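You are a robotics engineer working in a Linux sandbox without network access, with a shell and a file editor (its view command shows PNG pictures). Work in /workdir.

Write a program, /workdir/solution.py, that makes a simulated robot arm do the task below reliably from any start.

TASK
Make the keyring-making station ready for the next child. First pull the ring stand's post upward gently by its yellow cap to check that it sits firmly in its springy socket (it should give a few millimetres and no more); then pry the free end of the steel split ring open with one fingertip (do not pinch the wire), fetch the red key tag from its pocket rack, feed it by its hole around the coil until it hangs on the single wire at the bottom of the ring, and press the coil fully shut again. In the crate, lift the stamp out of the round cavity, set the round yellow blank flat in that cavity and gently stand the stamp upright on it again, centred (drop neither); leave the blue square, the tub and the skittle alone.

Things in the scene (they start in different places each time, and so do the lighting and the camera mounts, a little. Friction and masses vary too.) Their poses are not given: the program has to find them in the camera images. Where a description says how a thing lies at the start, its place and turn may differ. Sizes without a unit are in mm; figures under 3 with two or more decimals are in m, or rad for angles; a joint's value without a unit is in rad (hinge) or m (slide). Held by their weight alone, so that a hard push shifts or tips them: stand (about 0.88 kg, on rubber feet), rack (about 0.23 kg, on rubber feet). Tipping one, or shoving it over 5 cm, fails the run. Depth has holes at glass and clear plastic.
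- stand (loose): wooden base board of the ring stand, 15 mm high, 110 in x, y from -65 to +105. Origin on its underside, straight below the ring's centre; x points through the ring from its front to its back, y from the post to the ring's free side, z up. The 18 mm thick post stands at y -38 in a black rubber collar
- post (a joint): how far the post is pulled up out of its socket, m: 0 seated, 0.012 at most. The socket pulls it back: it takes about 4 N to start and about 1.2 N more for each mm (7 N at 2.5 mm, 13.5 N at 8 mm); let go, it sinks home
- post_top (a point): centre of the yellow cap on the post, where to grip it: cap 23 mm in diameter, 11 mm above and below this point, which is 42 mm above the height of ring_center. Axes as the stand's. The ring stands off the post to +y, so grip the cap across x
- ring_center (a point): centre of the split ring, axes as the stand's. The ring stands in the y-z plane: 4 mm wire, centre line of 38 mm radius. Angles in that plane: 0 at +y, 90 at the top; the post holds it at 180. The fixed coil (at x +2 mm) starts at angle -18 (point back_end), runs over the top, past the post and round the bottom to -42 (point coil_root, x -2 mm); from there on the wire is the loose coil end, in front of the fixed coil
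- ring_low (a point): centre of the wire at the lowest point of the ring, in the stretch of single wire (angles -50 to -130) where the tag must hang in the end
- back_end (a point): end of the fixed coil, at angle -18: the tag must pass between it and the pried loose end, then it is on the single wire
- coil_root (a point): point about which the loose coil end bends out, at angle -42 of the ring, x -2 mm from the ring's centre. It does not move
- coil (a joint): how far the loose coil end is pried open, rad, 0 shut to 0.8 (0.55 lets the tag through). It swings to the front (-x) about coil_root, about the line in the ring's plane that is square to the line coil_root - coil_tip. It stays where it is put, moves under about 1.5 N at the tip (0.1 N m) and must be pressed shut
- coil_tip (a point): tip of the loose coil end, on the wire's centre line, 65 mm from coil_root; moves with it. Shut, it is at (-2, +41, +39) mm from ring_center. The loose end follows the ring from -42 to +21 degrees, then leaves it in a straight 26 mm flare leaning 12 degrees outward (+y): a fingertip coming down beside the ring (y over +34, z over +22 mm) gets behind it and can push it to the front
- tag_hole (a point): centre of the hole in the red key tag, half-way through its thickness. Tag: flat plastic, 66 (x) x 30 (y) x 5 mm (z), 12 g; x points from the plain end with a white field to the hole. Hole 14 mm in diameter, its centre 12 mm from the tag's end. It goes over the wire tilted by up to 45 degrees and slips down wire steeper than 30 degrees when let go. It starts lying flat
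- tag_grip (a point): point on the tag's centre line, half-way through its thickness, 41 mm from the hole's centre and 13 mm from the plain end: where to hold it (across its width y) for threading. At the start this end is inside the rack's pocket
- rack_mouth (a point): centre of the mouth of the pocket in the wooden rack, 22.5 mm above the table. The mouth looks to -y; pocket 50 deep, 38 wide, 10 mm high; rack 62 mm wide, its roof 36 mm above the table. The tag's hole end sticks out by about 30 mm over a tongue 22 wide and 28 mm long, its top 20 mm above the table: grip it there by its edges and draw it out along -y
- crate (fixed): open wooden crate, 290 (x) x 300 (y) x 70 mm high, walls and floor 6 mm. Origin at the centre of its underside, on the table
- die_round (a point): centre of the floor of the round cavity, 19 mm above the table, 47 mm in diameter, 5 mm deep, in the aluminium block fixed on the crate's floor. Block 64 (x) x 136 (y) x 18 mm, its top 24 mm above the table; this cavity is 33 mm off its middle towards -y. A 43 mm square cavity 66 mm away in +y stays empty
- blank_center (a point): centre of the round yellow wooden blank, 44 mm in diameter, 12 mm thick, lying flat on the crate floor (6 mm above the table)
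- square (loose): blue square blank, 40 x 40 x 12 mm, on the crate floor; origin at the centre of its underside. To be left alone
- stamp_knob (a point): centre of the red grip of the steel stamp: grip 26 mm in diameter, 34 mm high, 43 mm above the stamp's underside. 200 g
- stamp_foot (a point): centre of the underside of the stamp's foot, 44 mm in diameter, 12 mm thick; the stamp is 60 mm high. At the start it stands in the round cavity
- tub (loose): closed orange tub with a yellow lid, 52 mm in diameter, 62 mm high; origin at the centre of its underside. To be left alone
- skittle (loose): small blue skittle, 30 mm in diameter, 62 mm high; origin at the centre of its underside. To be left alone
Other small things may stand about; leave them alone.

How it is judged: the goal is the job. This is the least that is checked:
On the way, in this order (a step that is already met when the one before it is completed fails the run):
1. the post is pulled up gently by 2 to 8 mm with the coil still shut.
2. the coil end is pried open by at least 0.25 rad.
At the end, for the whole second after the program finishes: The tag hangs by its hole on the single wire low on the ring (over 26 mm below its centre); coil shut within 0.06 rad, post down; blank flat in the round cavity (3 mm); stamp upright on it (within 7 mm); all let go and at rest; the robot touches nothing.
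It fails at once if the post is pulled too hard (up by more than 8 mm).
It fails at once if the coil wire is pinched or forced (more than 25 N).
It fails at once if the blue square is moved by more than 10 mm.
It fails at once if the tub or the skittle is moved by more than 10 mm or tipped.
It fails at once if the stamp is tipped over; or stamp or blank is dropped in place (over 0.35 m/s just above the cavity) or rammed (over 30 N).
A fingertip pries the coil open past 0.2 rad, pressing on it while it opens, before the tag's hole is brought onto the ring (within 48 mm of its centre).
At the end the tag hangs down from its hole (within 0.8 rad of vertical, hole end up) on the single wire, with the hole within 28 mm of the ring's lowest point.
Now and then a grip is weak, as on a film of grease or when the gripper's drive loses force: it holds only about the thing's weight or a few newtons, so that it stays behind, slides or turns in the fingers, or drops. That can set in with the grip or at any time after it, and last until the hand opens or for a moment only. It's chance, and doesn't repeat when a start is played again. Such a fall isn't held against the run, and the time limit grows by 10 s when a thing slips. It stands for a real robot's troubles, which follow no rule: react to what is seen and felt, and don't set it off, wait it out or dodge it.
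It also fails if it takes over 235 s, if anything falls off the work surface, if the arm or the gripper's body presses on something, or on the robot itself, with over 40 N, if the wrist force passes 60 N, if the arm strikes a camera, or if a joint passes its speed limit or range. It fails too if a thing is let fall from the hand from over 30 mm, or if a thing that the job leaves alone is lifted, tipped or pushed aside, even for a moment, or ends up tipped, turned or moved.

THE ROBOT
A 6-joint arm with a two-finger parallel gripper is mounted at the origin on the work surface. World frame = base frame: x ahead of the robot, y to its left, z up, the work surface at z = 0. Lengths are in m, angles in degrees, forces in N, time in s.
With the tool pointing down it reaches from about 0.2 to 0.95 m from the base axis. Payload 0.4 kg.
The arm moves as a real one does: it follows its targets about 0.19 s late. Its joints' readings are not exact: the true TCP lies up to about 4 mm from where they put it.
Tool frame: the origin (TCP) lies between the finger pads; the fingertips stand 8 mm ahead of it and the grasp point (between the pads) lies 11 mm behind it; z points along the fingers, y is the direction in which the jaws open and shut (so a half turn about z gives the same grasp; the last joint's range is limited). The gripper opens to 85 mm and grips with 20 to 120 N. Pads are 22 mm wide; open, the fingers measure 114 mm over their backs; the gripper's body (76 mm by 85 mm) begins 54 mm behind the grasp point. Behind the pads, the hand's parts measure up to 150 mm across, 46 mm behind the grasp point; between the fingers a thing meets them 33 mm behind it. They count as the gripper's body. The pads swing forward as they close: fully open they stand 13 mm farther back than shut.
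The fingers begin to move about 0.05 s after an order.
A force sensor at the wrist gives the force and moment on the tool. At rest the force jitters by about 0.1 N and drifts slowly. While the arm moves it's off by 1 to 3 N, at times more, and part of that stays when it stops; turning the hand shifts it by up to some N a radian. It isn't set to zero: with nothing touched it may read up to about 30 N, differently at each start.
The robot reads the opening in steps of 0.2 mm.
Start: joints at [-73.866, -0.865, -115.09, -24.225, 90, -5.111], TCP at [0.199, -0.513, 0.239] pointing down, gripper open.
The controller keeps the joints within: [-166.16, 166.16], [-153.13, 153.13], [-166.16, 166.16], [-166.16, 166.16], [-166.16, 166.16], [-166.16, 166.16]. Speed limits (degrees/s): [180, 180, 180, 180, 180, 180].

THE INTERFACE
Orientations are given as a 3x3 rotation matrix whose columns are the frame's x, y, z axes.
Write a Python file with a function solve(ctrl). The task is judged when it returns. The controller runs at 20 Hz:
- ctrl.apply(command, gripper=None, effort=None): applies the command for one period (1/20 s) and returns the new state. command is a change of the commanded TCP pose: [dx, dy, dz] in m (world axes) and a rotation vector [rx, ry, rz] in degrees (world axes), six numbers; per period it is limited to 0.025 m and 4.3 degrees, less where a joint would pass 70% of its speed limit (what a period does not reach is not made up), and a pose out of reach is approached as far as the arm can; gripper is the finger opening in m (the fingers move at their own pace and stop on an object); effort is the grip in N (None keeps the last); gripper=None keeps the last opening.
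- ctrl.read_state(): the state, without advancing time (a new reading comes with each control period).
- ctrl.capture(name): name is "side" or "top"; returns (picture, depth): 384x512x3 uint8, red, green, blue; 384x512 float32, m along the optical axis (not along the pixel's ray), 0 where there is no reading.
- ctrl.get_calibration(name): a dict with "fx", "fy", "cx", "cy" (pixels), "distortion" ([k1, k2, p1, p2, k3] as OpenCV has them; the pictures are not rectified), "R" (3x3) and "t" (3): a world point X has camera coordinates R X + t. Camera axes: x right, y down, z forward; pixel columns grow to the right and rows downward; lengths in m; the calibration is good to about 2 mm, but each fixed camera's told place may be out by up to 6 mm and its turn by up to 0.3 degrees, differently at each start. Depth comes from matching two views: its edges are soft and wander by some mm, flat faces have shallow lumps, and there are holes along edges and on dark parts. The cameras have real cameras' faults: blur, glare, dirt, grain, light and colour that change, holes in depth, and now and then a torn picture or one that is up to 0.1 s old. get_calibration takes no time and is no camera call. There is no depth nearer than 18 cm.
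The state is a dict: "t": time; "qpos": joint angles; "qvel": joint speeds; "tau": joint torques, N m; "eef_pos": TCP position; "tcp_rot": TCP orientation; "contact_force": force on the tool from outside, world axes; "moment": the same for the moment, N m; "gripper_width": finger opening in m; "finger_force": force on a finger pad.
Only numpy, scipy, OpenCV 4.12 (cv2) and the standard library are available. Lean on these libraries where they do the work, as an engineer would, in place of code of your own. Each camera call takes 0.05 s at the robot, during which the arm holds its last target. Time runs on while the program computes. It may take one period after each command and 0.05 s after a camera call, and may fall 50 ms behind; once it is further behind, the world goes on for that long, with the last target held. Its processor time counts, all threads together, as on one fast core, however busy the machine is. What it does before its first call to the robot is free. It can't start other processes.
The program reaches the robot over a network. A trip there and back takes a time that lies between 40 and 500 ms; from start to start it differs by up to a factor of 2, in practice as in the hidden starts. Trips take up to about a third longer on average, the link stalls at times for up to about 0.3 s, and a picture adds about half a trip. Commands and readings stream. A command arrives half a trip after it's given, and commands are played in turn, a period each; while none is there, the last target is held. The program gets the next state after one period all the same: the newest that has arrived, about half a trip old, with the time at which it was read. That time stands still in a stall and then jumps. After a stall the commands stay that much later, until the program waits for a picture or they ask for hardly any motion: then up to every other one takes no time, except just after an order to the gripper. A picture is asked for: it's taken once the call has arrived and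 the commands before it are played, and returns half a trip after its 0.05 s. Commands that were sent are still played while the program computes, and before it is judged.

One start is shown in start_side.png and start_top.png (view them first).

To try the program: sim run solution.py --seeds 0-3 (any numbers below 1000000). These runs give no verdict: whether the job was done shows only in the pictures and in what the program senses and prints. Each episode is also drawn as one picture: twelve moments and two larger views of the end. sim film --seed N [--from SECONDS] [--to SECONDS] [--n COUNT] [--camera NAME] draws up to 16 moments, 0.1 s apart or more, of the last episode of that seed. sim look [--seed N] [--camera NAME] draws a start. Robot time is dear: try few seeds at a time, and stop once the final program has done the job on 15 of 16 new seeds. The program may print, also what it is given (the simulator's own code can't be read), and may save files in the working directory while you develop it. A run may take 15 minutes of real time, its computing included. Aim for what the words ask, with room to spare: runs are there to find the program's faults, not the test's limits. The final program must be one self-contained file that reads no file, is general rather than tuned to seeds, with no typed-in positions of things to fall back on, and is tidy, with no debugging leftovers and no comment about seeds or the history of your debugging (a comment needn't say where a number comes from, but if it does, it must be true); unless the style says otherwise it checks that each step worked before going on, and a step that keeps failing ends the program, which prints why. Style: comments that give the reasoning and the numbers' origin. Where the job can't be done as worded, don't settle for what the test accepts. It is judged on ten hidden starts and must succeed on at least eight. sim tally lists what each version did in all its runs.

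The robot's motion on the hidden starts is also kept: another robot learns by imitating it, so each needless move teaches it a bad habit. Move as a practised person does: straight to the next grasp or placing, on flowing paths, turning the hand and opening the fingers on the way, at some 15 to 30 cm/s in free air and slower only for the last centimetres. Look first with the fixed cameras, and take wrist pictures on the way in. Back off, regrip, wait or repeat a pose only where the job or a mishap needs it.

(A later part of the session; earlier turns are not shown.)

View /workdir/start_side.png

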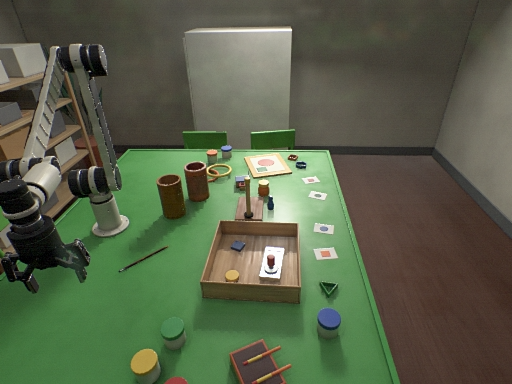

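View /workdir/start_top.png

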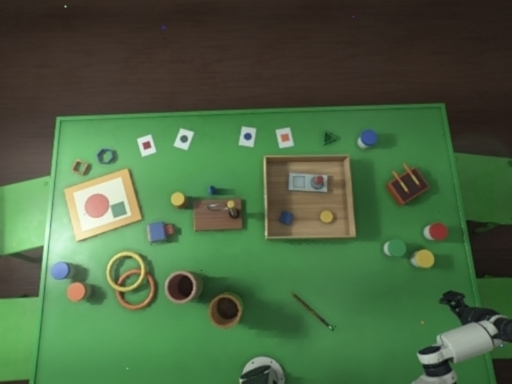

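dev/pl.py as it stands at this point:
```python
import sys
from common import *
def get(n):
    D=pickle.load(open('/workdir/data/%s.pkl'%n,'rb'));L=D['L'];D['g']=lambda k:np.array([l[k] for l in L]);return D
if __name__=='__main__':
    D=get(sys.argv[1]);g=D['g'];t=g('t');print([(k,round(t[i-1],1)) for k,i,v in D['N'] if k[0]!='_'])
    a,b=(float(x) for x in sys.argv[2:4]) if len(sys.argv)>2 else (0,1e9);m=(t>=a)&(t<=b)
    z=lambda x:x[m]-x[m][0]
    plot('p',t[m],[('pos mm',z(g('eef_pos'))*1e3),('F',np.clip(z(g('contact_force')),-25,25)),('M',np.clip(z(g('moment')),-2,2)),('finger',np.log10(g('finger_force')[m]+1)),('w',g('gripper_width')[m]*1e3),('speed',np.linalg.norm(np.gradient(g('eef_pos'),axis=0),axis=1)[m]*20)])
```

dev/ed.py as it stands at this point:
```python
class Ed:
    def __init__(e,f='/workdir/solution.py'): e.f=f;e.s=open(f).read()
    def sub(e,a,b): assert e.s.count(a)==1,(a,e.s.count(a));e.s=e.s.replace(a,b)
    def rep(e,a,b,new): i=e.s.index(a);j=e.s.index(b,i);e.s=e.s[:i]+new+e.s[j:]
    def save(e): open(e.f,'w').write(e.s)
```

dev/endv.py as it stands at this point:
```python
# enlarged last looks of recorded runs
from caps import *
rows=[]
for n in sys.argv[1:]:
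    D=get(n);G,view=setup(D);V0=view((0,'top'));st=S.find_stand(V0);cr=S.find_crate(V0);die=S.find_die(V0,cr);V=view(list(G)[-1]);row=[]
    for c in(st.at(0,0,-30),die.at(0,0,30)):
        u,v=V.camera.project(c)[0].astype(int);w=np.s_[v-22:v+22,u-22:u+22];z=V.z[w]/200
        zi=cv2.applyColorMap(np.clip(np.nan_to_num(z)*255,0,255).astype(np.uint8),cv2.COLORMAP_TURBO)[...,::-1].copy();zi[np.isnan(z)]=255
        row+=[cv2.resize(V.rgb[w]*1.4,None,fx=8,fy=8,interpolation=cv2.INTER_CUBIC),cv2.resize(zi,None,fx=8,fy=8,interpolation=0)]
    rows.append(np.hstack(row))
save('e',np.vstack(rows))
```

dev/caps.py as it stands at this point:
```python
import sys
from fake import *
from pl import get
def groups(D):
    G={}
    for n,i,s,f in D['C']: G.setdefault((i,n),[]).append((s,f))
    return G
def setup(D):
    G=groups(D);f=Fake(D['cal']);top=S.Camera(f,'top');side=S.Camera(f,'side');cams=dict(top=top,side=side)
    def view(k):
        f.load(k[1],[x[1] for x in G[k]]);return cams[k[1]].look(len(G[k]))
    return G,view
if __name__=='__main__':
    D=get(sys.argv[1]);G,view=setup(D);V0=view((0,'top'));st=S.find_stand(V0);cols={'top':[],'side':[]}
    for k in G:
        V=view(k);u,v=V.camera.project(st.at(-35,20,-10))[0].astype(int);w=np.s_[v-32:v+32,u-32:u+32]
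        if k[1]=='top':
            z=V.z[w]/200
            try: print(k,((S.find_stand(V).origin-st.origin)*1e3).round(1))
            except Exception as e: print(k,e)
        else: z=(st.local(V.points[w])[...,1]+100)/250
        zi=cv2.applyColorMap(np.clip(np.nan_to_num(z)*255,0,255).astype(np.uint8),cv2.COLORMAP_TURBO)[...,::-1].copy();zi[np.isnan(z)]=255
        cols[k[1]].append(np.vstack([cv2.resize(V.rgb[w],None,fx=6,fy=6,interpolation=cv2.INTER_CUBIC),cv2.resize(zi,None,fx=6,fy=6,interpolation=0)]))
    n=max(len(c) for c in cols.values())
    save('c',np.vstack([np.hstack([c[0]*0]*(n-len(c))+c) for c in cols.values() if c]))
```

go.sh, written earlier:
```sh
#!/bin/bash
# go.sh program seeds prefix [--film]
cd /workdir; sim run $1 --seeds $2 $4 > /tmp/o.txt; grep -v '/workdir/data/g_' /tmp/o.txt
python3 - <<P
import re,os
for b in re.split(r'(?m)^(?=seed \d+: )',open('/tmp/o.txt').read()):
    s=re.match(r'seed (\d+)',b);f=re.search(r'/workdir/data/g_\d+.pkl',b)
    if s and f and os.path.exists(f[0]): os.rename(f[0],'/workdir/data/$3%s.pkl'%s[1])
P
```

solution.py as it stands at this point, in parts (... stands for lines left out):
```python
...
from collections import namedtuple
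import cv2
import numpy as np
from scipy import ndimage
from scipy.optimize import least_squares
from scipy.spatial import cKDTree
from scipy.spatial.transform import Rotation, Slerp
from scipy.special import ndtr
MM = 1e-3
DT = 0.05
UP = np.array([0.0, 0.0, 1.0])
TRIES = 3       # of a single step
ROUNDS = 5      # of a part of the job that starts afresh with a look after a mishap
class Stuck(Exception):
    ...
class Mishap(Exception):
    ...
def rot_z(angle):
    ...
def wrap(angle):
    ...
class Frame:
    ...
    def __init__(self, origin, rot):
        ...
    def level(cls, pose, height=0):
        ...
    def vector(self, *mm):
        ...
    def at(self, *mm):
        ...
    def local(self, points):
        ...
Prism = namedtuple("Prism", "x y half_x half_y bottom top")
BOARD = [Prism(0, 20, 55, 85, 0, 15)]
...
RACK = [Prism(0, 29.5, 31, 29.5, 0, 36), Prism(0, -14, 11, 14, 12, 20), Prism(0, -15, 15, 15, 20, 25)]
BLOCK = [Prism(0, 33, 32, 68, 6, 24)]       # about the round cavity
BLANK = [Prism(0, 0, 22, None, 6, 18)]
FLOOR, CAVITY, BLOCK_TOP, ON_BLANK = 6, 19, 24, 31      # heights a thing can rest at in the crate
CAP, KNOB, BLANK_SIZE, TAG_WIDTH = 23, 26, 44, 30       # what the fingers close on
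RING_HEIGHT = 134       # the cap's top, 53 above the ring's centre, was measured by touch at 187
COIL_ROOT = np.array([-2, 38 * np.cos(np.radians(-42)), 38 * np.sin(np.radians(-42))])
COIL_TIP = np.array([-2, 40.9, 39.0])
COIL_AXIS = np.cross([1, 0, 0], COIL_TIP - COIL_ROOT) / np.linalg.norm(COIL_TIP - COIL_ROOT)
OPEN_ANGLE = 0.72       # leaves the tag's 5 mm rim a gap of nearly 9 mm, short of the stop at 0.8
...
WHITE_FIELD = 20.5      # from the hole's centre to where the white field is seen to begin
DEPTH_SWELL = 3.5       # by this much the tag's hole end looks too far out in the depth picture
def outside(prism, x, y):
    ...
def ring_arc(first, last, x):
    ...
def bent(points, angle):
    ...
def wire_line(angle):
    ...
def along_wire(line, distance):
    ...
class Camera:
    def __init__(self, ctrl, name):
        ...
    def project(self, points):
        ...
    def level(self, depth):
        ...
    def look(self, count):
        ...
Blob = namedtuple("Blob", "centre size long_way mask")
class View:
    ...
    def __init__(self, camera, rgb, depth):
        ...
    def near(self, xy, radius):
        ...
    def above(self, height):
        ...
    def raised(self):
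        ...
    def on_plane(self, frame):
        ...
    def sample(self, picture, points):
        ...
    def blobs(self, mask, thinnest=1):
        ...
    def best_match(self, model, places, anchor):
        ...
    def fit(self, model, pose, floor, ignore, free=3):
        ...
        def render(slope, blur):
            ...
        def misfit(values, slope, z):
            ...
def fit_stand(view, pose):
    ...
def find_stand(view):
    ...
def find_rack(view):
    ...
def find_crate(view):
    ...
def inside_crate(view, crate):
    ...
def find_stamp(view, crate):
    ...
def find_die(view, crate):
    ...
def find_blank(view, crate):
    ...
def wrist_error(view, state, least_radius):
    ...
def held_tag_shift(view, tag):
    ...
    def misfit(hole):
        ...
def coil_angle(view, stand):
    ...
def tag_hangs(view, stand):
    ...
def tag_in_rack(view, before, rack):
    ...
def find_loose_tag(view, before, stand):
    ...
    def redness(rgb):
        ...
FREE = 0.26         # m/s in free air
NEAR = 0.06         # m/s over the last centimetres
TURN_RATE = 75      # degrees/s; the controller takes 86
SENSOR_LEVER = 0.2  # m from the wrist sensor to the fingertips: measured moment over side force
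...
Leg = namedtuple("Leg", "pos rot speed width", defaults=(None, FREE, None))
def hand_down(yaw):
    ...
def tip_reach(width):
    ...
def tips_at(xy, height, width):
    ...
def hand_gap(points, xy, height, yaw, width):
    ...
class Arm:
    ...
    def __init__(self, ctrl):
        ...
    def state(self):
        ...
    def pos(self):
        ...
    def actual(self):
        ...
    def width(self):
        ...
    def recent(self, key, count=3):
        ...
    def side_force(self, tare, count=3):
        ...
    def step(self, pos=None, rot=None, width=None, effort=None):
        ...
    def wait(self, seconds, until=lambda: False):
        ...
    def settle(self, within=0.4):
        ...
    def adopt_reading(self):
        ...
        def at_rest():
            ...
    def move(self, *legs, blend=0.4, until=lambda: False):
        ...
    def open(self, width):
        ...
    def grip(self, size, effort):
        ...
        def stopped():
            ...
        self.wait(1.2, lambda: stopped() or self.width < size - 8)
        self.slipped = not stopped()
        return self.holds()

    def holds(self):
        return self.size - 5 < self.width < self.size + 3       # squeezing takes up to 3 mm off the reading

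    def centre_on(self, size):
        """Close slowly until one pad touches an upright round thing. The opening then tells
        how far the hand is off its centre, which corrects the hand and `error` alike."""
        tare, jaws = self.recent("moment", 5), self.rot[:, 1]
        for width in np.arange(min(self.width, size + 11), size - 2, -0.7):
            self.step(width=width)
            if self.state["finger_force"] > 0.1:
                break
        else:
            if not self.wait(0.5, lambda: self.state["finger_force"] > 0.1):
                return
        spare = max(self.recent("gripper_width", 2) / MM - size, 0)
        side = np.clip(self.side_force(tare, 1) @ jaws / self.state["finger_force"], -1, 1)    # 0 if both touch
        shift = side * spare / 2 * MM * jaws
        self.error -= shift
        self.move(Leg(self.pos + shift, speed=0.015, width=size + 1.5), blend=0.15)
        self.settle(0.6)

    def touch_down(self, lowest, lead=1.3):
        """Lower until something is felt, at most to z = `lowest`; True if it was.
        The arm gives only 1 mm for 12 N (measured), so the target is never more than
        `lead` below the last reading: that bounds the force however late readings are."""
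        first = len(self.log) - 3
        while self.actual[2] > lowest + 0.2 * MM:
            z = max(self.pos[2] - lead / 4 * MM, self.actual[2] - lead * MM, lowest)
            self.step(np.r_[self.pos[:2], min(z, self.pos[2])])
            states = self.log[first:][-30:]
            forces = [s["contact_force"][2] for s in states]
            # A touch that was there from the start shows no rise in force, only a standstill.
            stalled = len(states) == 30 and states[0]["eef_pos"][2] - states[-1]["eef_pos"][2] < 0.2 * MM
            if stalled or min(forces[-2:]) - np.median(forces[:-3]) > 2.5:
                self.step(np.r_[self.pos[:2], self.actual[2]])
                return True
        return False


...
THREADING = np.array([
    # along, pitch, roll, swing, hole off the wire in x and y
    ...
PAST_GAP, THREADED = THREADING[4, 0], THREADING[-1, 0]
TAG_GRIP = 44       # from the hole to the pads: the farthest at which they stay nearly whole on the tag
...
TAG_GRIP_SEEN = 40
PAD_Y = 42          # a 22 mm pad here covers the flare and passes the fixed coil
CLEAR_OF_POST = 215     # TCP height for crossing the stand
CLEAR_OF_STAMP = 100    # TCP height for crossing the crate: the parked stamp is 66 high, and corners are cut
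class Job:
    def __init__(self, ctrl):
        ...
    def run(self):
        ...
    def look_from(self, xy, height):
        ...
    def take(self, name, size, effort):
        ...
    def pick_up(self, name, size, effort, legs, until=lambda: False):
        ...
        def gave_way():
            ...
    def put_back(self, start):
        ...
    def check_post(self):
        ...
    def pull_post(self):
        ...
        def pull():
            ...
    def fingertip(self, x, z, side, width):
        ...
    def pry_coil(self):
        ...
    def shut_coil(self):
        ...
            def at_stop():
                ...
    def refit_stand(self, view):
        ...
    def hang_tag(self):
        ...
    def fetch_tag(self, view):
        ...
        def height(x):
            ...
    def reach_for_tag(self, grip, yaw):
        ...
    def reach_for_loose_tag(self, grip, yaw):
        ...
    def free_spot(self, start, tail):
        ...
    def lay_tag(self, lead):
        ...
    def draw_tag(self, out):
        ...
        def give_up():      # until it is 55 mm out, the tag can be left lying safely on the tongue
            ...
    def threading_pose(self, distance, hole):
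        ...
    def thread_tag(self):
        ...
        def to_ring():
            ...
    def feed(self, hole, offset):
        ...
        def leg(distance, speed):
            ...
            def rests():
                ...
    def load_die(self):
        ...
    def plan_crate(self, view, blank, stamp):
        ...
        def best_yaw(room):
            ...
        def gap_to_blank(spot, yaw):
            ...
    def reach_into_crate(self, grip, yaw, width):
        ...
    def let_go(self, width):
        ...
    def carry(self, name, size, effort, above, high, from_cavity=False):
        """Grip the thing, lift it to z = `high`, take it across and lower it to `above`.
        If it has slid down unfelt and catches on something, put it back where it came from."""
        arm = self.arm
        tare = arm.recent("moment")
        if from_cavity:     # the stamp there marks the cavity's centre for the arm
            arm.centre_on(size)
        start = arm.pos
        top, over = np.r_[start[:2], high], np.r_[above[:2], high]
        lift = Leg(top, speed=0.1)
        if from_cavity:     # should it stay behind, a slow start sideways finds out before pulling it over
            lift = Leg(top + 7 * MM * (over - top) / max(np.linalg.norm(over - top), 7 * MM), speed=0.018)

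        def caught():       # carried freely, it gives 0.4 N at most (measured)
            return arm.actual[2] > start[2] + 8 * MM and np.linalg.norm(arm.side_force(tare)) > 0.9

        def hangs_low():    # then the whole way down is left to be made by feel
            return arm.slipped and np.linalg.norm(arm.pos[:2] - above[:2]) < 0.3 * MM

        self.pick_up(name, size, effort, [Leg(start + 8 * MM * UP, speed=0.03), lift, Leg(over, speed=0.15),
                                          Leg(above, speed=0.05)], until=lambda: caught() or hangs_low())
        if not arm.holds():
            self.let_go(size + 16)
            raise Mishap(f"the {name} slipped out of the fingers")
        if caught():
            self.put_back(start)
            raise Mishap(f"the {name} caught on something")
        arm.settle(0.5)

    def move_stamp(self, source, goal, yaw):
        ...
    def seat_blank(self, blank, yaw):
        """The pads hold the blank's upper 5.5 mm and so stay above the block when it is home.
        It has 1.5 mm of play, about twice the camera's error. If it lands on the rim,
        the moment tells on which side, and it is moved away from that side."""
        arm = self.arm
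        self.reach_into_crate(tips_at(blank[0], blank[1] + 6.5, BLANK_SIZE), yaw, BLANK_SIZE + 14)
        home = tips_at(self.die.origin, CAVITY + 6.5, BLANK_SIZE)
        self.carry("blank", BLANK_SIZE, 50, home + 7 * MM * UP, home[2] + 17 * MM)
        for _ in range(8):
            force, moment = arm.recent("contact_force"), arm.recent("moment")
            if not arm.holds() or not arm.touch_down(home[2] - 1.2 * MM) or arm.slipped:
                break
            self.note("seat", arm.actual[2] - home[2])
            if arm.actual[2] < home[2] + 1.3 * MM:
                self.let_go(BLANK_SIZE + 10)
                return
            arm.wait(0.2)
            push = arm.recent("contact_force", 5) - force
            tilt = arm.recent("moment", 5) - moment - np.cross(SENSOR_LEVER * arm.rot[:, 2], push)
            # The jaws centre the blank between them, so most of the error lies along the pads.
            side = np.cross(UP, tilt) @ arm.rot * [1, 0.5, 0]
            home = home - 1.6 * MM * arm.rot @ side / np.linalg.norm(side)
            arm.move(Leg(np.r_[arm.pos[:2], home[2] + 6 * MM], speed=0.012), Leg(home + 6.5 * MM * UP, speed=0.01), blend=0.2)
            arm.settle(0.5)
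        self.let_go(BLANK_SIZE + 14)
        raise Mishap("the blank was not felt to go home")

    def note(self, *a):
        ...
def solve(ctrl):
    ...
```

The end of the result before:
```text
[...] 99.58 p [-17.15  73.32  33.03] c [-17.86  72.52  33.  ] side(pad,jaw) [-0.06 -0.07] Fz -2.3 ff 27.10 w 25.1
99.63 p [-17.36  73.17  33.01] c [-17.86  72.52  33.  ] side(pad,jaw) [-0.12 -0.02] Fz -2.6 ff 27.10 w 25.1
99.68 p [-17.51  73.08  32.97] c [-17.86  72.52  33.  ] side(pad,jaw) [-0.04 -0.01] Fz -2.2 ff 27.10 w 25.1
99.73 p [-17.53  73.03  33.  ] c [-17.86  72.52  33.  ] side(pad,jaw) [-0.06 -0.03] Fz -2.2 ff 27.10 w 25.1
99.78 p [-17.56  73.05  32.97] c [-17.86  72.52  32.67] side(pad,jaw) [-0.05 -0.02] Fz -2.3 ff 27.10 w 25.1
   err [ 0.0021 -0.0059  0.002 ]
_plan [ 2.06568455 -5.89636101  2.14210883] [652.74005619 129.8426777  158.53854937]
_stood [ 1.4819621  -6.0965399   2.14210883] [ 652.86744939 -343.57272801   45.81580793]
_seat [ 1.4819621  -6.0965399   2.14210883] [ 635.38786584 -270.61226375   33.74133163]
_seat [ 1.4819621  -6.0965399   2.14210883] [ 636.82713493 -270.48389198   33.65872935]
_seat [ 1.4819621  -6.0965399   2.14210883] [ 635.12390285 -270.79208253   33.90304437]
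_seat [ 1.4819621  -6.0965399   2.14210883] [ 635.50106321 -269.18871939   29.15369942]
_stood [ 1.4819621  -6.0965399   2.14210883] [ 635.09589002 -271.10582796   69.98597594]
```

```bash
cd /workdir/dev && cat > t17.py <<'E'
from pl import *
import sys
np.set_printoptions(precision=2,suppress=True,linewidth=220)
for n in sys.argv[1:]:
    D=get(n);g=D['g'];t=g('t');p=g('eef_pos')*1e3;M=g('moment');R=g('tcp_rot');F=g('contact_force')
    I=[i for k,i,v in D['N'] if k=='seat']
    if not I: continue
    print(n,len(I),'jaws',R[I[0]][:2,1])
    for i in I:
        j=i-1
        while abs(F[j,2]-np.median(F[i-22:i-12,2]))>.5: j-=1
        k=slice(i,i+5) if i!=I[-1] else slice(i-2,i)
        for nm,f0,m0 in(('just before',np.median(F[j-8:j-1],0),np.median(M[j-8:j-1],0)),):
            f=np.median(F[k],0)-f0;m=np.median(M[k],0)-m0;tilt=m-np.cross(.2*R[i][:,2],f)
            r=np.cross([0,0,1],tilt)[:2]/f[2]*1e3;sf=np.cross(m,R[i][:,2])/.2;perp=np.array([sf[1],-sf[0]])/np.hypot(*sf[:2])
            print('   t %.1f'%t[i],'to final',(p[I[-1]-1]-p[i-1]),'f',f,'m',m,'r tilt',r,'r mz',perp*m[2]/np.hypot(*sf[:2])*1e3)
E
python3 t17.py f10 r1 r6 r7 r8 r9 p0 p2 p3 p4 p5
```

```text
f10 4 jaws [-0.95 -0.33]
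   t 84.7 to final [ 0.11  1.42 -4.59] f [-1.63  0.79  5.1 ] m [ 0.1   0.43 -0.03] r tilt [-19.8  -10.42] r mz [ -3.61 -15.19]
   t 87.9 to final [-1.33  1.3  -4.51] f [-2.51  1.08  4.45] m [ 0.16  0.42 -0.02] r tilt [ 18.15 -11.86] r mz [-2.51 -6.49]
   t 90.5 to final [ 0.38  1.6  -4.75] f [-2.65  1.12  5.78] m [ 0.16  0.59 -0.06] r tilt [-10.05 -10.68] r mz [ -5.42 -19.74]
   t 94.9 to final [0. 0. 0.] f [-1.66  0.66  4.2 ] m [ 0.12  0.35 -0.01] r tilt [-5.3  -2.55] r mz [-1.27 -3.7 ]
r6 1 jaws [-1.    0.07]
   t 90.6 to final [0. 0. 0.] f [-1.63  0.93  4.05] m [ 0.18  0.33 -0.01] r tilt [-1.84 -1.57] r mz [-1.49 -2.78]
r7 2 jaws [-0.78  0.62]
   t 69.2 to final [-1.44  1.16 -4.81] f [-1.83  0.6   5.39] m [0.12 0.3  0.01] r tilt [12.11 -0.3 ] r mz [1.39 3.56]
   t 73.2 to final [0. 0. 0.] f [-1.92  1.07  4.73] m [0.17 0.4  0.02] r tilt [-4.41 -8.25] r mz [3.63 8.46]
r8 1 jaws [-1.   -0.09]
   t 58.0 to final [0. 0. 0.] f [-2.05  0.91  4.19] m [ 0.17  0.38 -0.  ] r tilt [ 6.94 -2.09] r mz [-0.56 -1.25]
r9 1 jaws [-0.99 -0.1 ]
   t 56.4 to final [0. 0. 0.] f [-1.85  0.62  4.18] m [0.13 0.33 0.01] r tilt [8.79 3.5 ] r mz [2.28 5.64]
p0 1 jaws [-1.    0.09]
   t 94.3 to final [0. 0. 0.] f [-1.05  0.61  3.49] m [ 0.12  0.26 -0.  ] r tilt [-14.71   0.83] r mz [-0.36 -0.75]
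p2 1 jaws [-1.    0.07]
   t 92.0 to final [0. 0. 0.] f [-1.67  0.66  3.63] m [0.16 0.35 0.01] r tilt [-5.89  8.15] r mz [1.09 2.41]
p3 1 jaws [-0.96 -0.29]
   t 87.1 to final [0. 0. 0.] f [-1.67  0.62  3.29] m [0.15 0.32 0.  ] r tilt [5.6 7.3] r mz [0.32 0.7 ]
p4 3 jaws [-1.    0.01]
   t 90.0 to final [-0.36  1.19 -3.54] f [-2.99  1.19  4.41] m [ 0.11  0.54 -0.05] r tilt [ 13.88 -28.11] r mz [ -3.85 -18.5 ]
   t 93.5 to final [-0.39  3.27 -4.46] f [-1.76  0.56  4.36] m [ 0.06  0.28 -0.02] r tilt [ 15.52 -12.33] r mz [ -2.68 -13.58]
   t 97.4 to final [0. 0. 0.] f [-1.45  0.65  3.37] m [0.1  0.32 0.01] r tilt [-9.15 -7.08] r mz [1.1  3.35]
p5 1 jaws [-1.    0.05]
   t 90.8 to final [0. 0. 0.] f [-1.39  0.71  3.88] m [ 0.11  0.31 -0.02] r tilt [-8.71 -6.93] r mz [ -3.93 -10.8 ]
```

```bash
cd /workdir/dev && cat > e22.py <<'E'
from ed import Ed
e=Ed()
e.rep('''    def centre_on(''','''    def touch_down(''','''    def centre_on(self, size):
        """Close slowly until one pad touches an upright round thing. The opening then tells
        how far the hand is off its centre, which corrects the hand and `error` alike."""
        tare, jaws = self.recent("moment", 5), self.rot[:, 1]

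        def touches():
            return self.state["finger_force"] > 0.03

        for width in np.arange(min(self.width, size + 11), size - 2, -0.7):
            self.step(width=width)
            if touches():
                break
        if not self.wait(0.5, touches):
            return
        spare, push = max(self.recent("gripper_width", 2) / MM - size, 0), 0
        # The first touch is too faint to tell the side, so the readings still under way are added in.
        for _ in range(4):
            if touches() and self.width > size + 0.3:
                push += self.side_force(tare, 1) @ jaws
            self.step(width=size + 1.5)
        shift = np.sign(push) * spare / 2 * MM * jaws
        self.error -= shift
        self.move(Leg(self.pos + shift, speed=0.015), blend=0.15)
        self.settle(0.6)

''')
e.sub("while self.actual[2] > lowest + 0.2 * MM:","while self.actual[2] > lowest + 0.4 * MM:")
e.sub("arm.touch_down(home[2] - 1.2 * MM)","arm.touch_down(home[2] - 1.6 * MM)")
e.rep('''            push = arm.recent("contact_force", 5) - force''','''            arm.move(Leg(np.r_[arm.pos[:2], home[2] + 6''','''            push, turn = arm.recent("contact_force", 5) - force, arm.recent("moment", 5) - moment
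            drag = arm.side_force(moment, 5)
            # Where it rests shows in the tilt under the push and, more clearly, in the twist from friction.
            by_tilt = np.cross(UP, turn - np.cross(SENSOR_LEVER * arm.rot[:, 2], push)) / max(push[2], 2)
            by_twist = np.cross(drag, UP) * turn[2] / max(drag @ drag, 1)
            side = by_tilt / 2 + by_twist
            home = home - 1.6 * MM * side / np.linalg.norm(side)
''')
e.sub("/ max(np.linalg.norm(over - top), 7 * MM), speed=0.018)","/ max(np.linalg.norm(over - top), 7 * MM), speed=0.016)")
e.sub("[Leg(start + 8 * MM * UP, speed=0.03), lift,","[Leg(start + 9 * MM * UP, speed=0.03), lift,")
e.sub("np.linalg.norm(arm.side_force(tare)) > 0.9","np.linalg.norm(arm.side_force(tare)) > 1")
e.save()
E
python3 e22.py; echo '[["30/30",1,1.1,3,0.3],["30/50",1,1.75,3,0.3],["30/50",2,["d",50],3,0.3],["44/50",1,1.3,3,0.3],["26/25",2,1.0,0.1,0.12]]' > faults.json; ./go.sh dev/runf.py 11 f --film
```

```text
seed 11: ran (123.14 s, 1.47 s of it while the program computed)
  peaks (forces smoothed over 0.04 s; joint_speed as a share of its limit): {'wrist_N': 8.79, 'joint_speed': 0.6}
  printed:
    11.8 held [ 7.6236  0.0014 -0.0029]
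    14.9 pried 0.9573
    18.9 INJECT ['30/30', 1, 1.1, 3, 0.3]
    Mishap: the tag slipped in the fingers; looking for it.
    21.6 moved [ 0.0002  0.0001 -0.0401]
    21.6 loose [   0.4638    0.2433    0.0107 -110.      -13.7615    0.        1.    ]
    Mishap: the tag lay awkwardly and was laid out afresh; looking for it.
    34.3 moved [-0.0004  0.0002  0.4792]
    34.3 loose [ 0.5033  0.2316  0.0001  0.     -0.3956  1.      1.    ]
    41.6 INJECT ['30/50', 1, 1.75, 3, 0.3]
    41.8 moved [ 0.0004 -0.0002  0.0764]
    41.8 tag [ nan 0.71]
    Mishap: the tag slipped in the fingers; looking for it.
    45.2 moved [-0.0001 -0.0001 -0.1599]
    45.2 loose [ 0.5448  0.1785 -0.0002  5.     -1.144   1.      1.    ]
    52.4 moved [-0.0001 -0.0002 -0.0753]
    52.4 tag [1.6133 0.7   ]
    57.7 INJECT ['30/50', 2, ['d', 50], 3, 0.3]
    Mishap: the tag slipped out of the fingers; looking for it.
    60.2 moved [-0.0002  0.0002  0.2047]
    66.6 shut [1.     1.0366 1.6459]
    66.6 plan [-103.044    15.4185 -108.1902   -2.8076  -71.7549]
    The grip on the stamp gave way at lift-off; gripping it anew.
    75.3 INJECT ['26/25', 2, 1.0, 0.1, 0.12]
    The grip on the stamp gave way at lift-off; gripping it anew.
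    85.7 stood [1. 0.]
    90.3 INJECT ['44/50', 1, 1.3, 3, 0.3]
    Mishap: the blank slipped out of the fingers; looking for it.
    92.6 stamp seen [72.1617  6.8939  0.0024 -0.0721]
    92.6 plan [ -28.044    -3.112   -42.469  -106.2879   87.2791]
    101.2 stood [1.     0.0007]
    106.7 seat 0.0052
    110.8 seat 0.0003
    119.1 stood [ 1.     -0.0003]
    121.0 stamp seen [ 2.373  31.483   0.0003 -0.0024]
    The station is ready.
seed 11 drawn, picture: /workdir/pics/film_37_11.png
1 run
```

```bash
cd /workdir/dev && python3 pl.py f11 68 122; python3 endv.py f11; sim tally | tail -2
```

View /workdir/pics/p.png

```bash
cd /workdir/dev && cat > capv.py <<'E'
from caps import *
D=get(sys.argv[1]);G,view=setup(D);V0=view((0,'top'));st=S.find_stand(V0);cr=S.find_crate(V0);out=[]
for k in G:
    V=view(k);t=G[k][0][0]['t'];c=st.at(-50,70,-120) if t<float(sys.argv[2]) else cr.at(0,0,0)
    u,v=V.camera.project(c)[0].astype(int);w=np.s_[v-50:v+50,u-50:u+50];z=V.z[w]/100
    zi=cv2.applyColorMap(np.clip(np.nan_to_num(z)*255,0,255).astype(np.uint8),cv2.COLORMAP_TURBO)[...,::-1].copy();zi[np.isnan(z)]=255
    im=np.vstack([cv2.resize(V.rgb[w]*1.3,None,fx=3.6,fy=3.6,interpolation=cv2.INTER_CUBIC),cv2.resize(zi,None,fx=3.6,fy=3.6,interpolation=0)]).clip(0,255).astype(np.uint8)
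    cv2.putText(im,'%.1f'%t,(4,16),0,.6,(255,255,0),2);out.append(im)
out=out[2:];out+=[out[0]*0]*(-len(out)%5)
save('c',np.vstack([np.hstack(out[i:i+5]) for i in range(0,len(out),5)]))
E
python3 capv.py f11 66
```

View /workdir/pics/c.png

```text
[('held', np.float64(11.8)), ('pried', np.float64(14.9)), ('moved', np.float64(21.6)), ('loose', np.float64(21.6)), ('moved', np.float64(34.3)), ('loose', np.float64(34.3)), ('moved', np.float64(41.8)), ('tag', np.float64(41.8)), ('moved', np.float64(45.2)), ('loose', np.float64(45.2)), ('moved', np.float64(52.4)), ('tag', np.float64(52.4)), ('moved', np.float64(60.2)), ('shut', np.float64(66.6)), ('plan', np.float64(66.6)), ('stood', np.float64(85.7)), ('stamp seen', np.float64(92.6)), ('plan', np.float64(92.6)), ('stood', np.float64(101.2)), ('seat', np.float64(106.7)), ('seat', np.float64(110.8)), ('stood', np.float64(119.1)), ('stamp seen', np.float64(121.0))]
version 9, dev/runf.py: 2 runs, on seeds 10-11; peak wrist force 16 N, highest fall 119 mm, largest shift of a thing to be left alone 0 mm
The program as it stands hasn't run.
```

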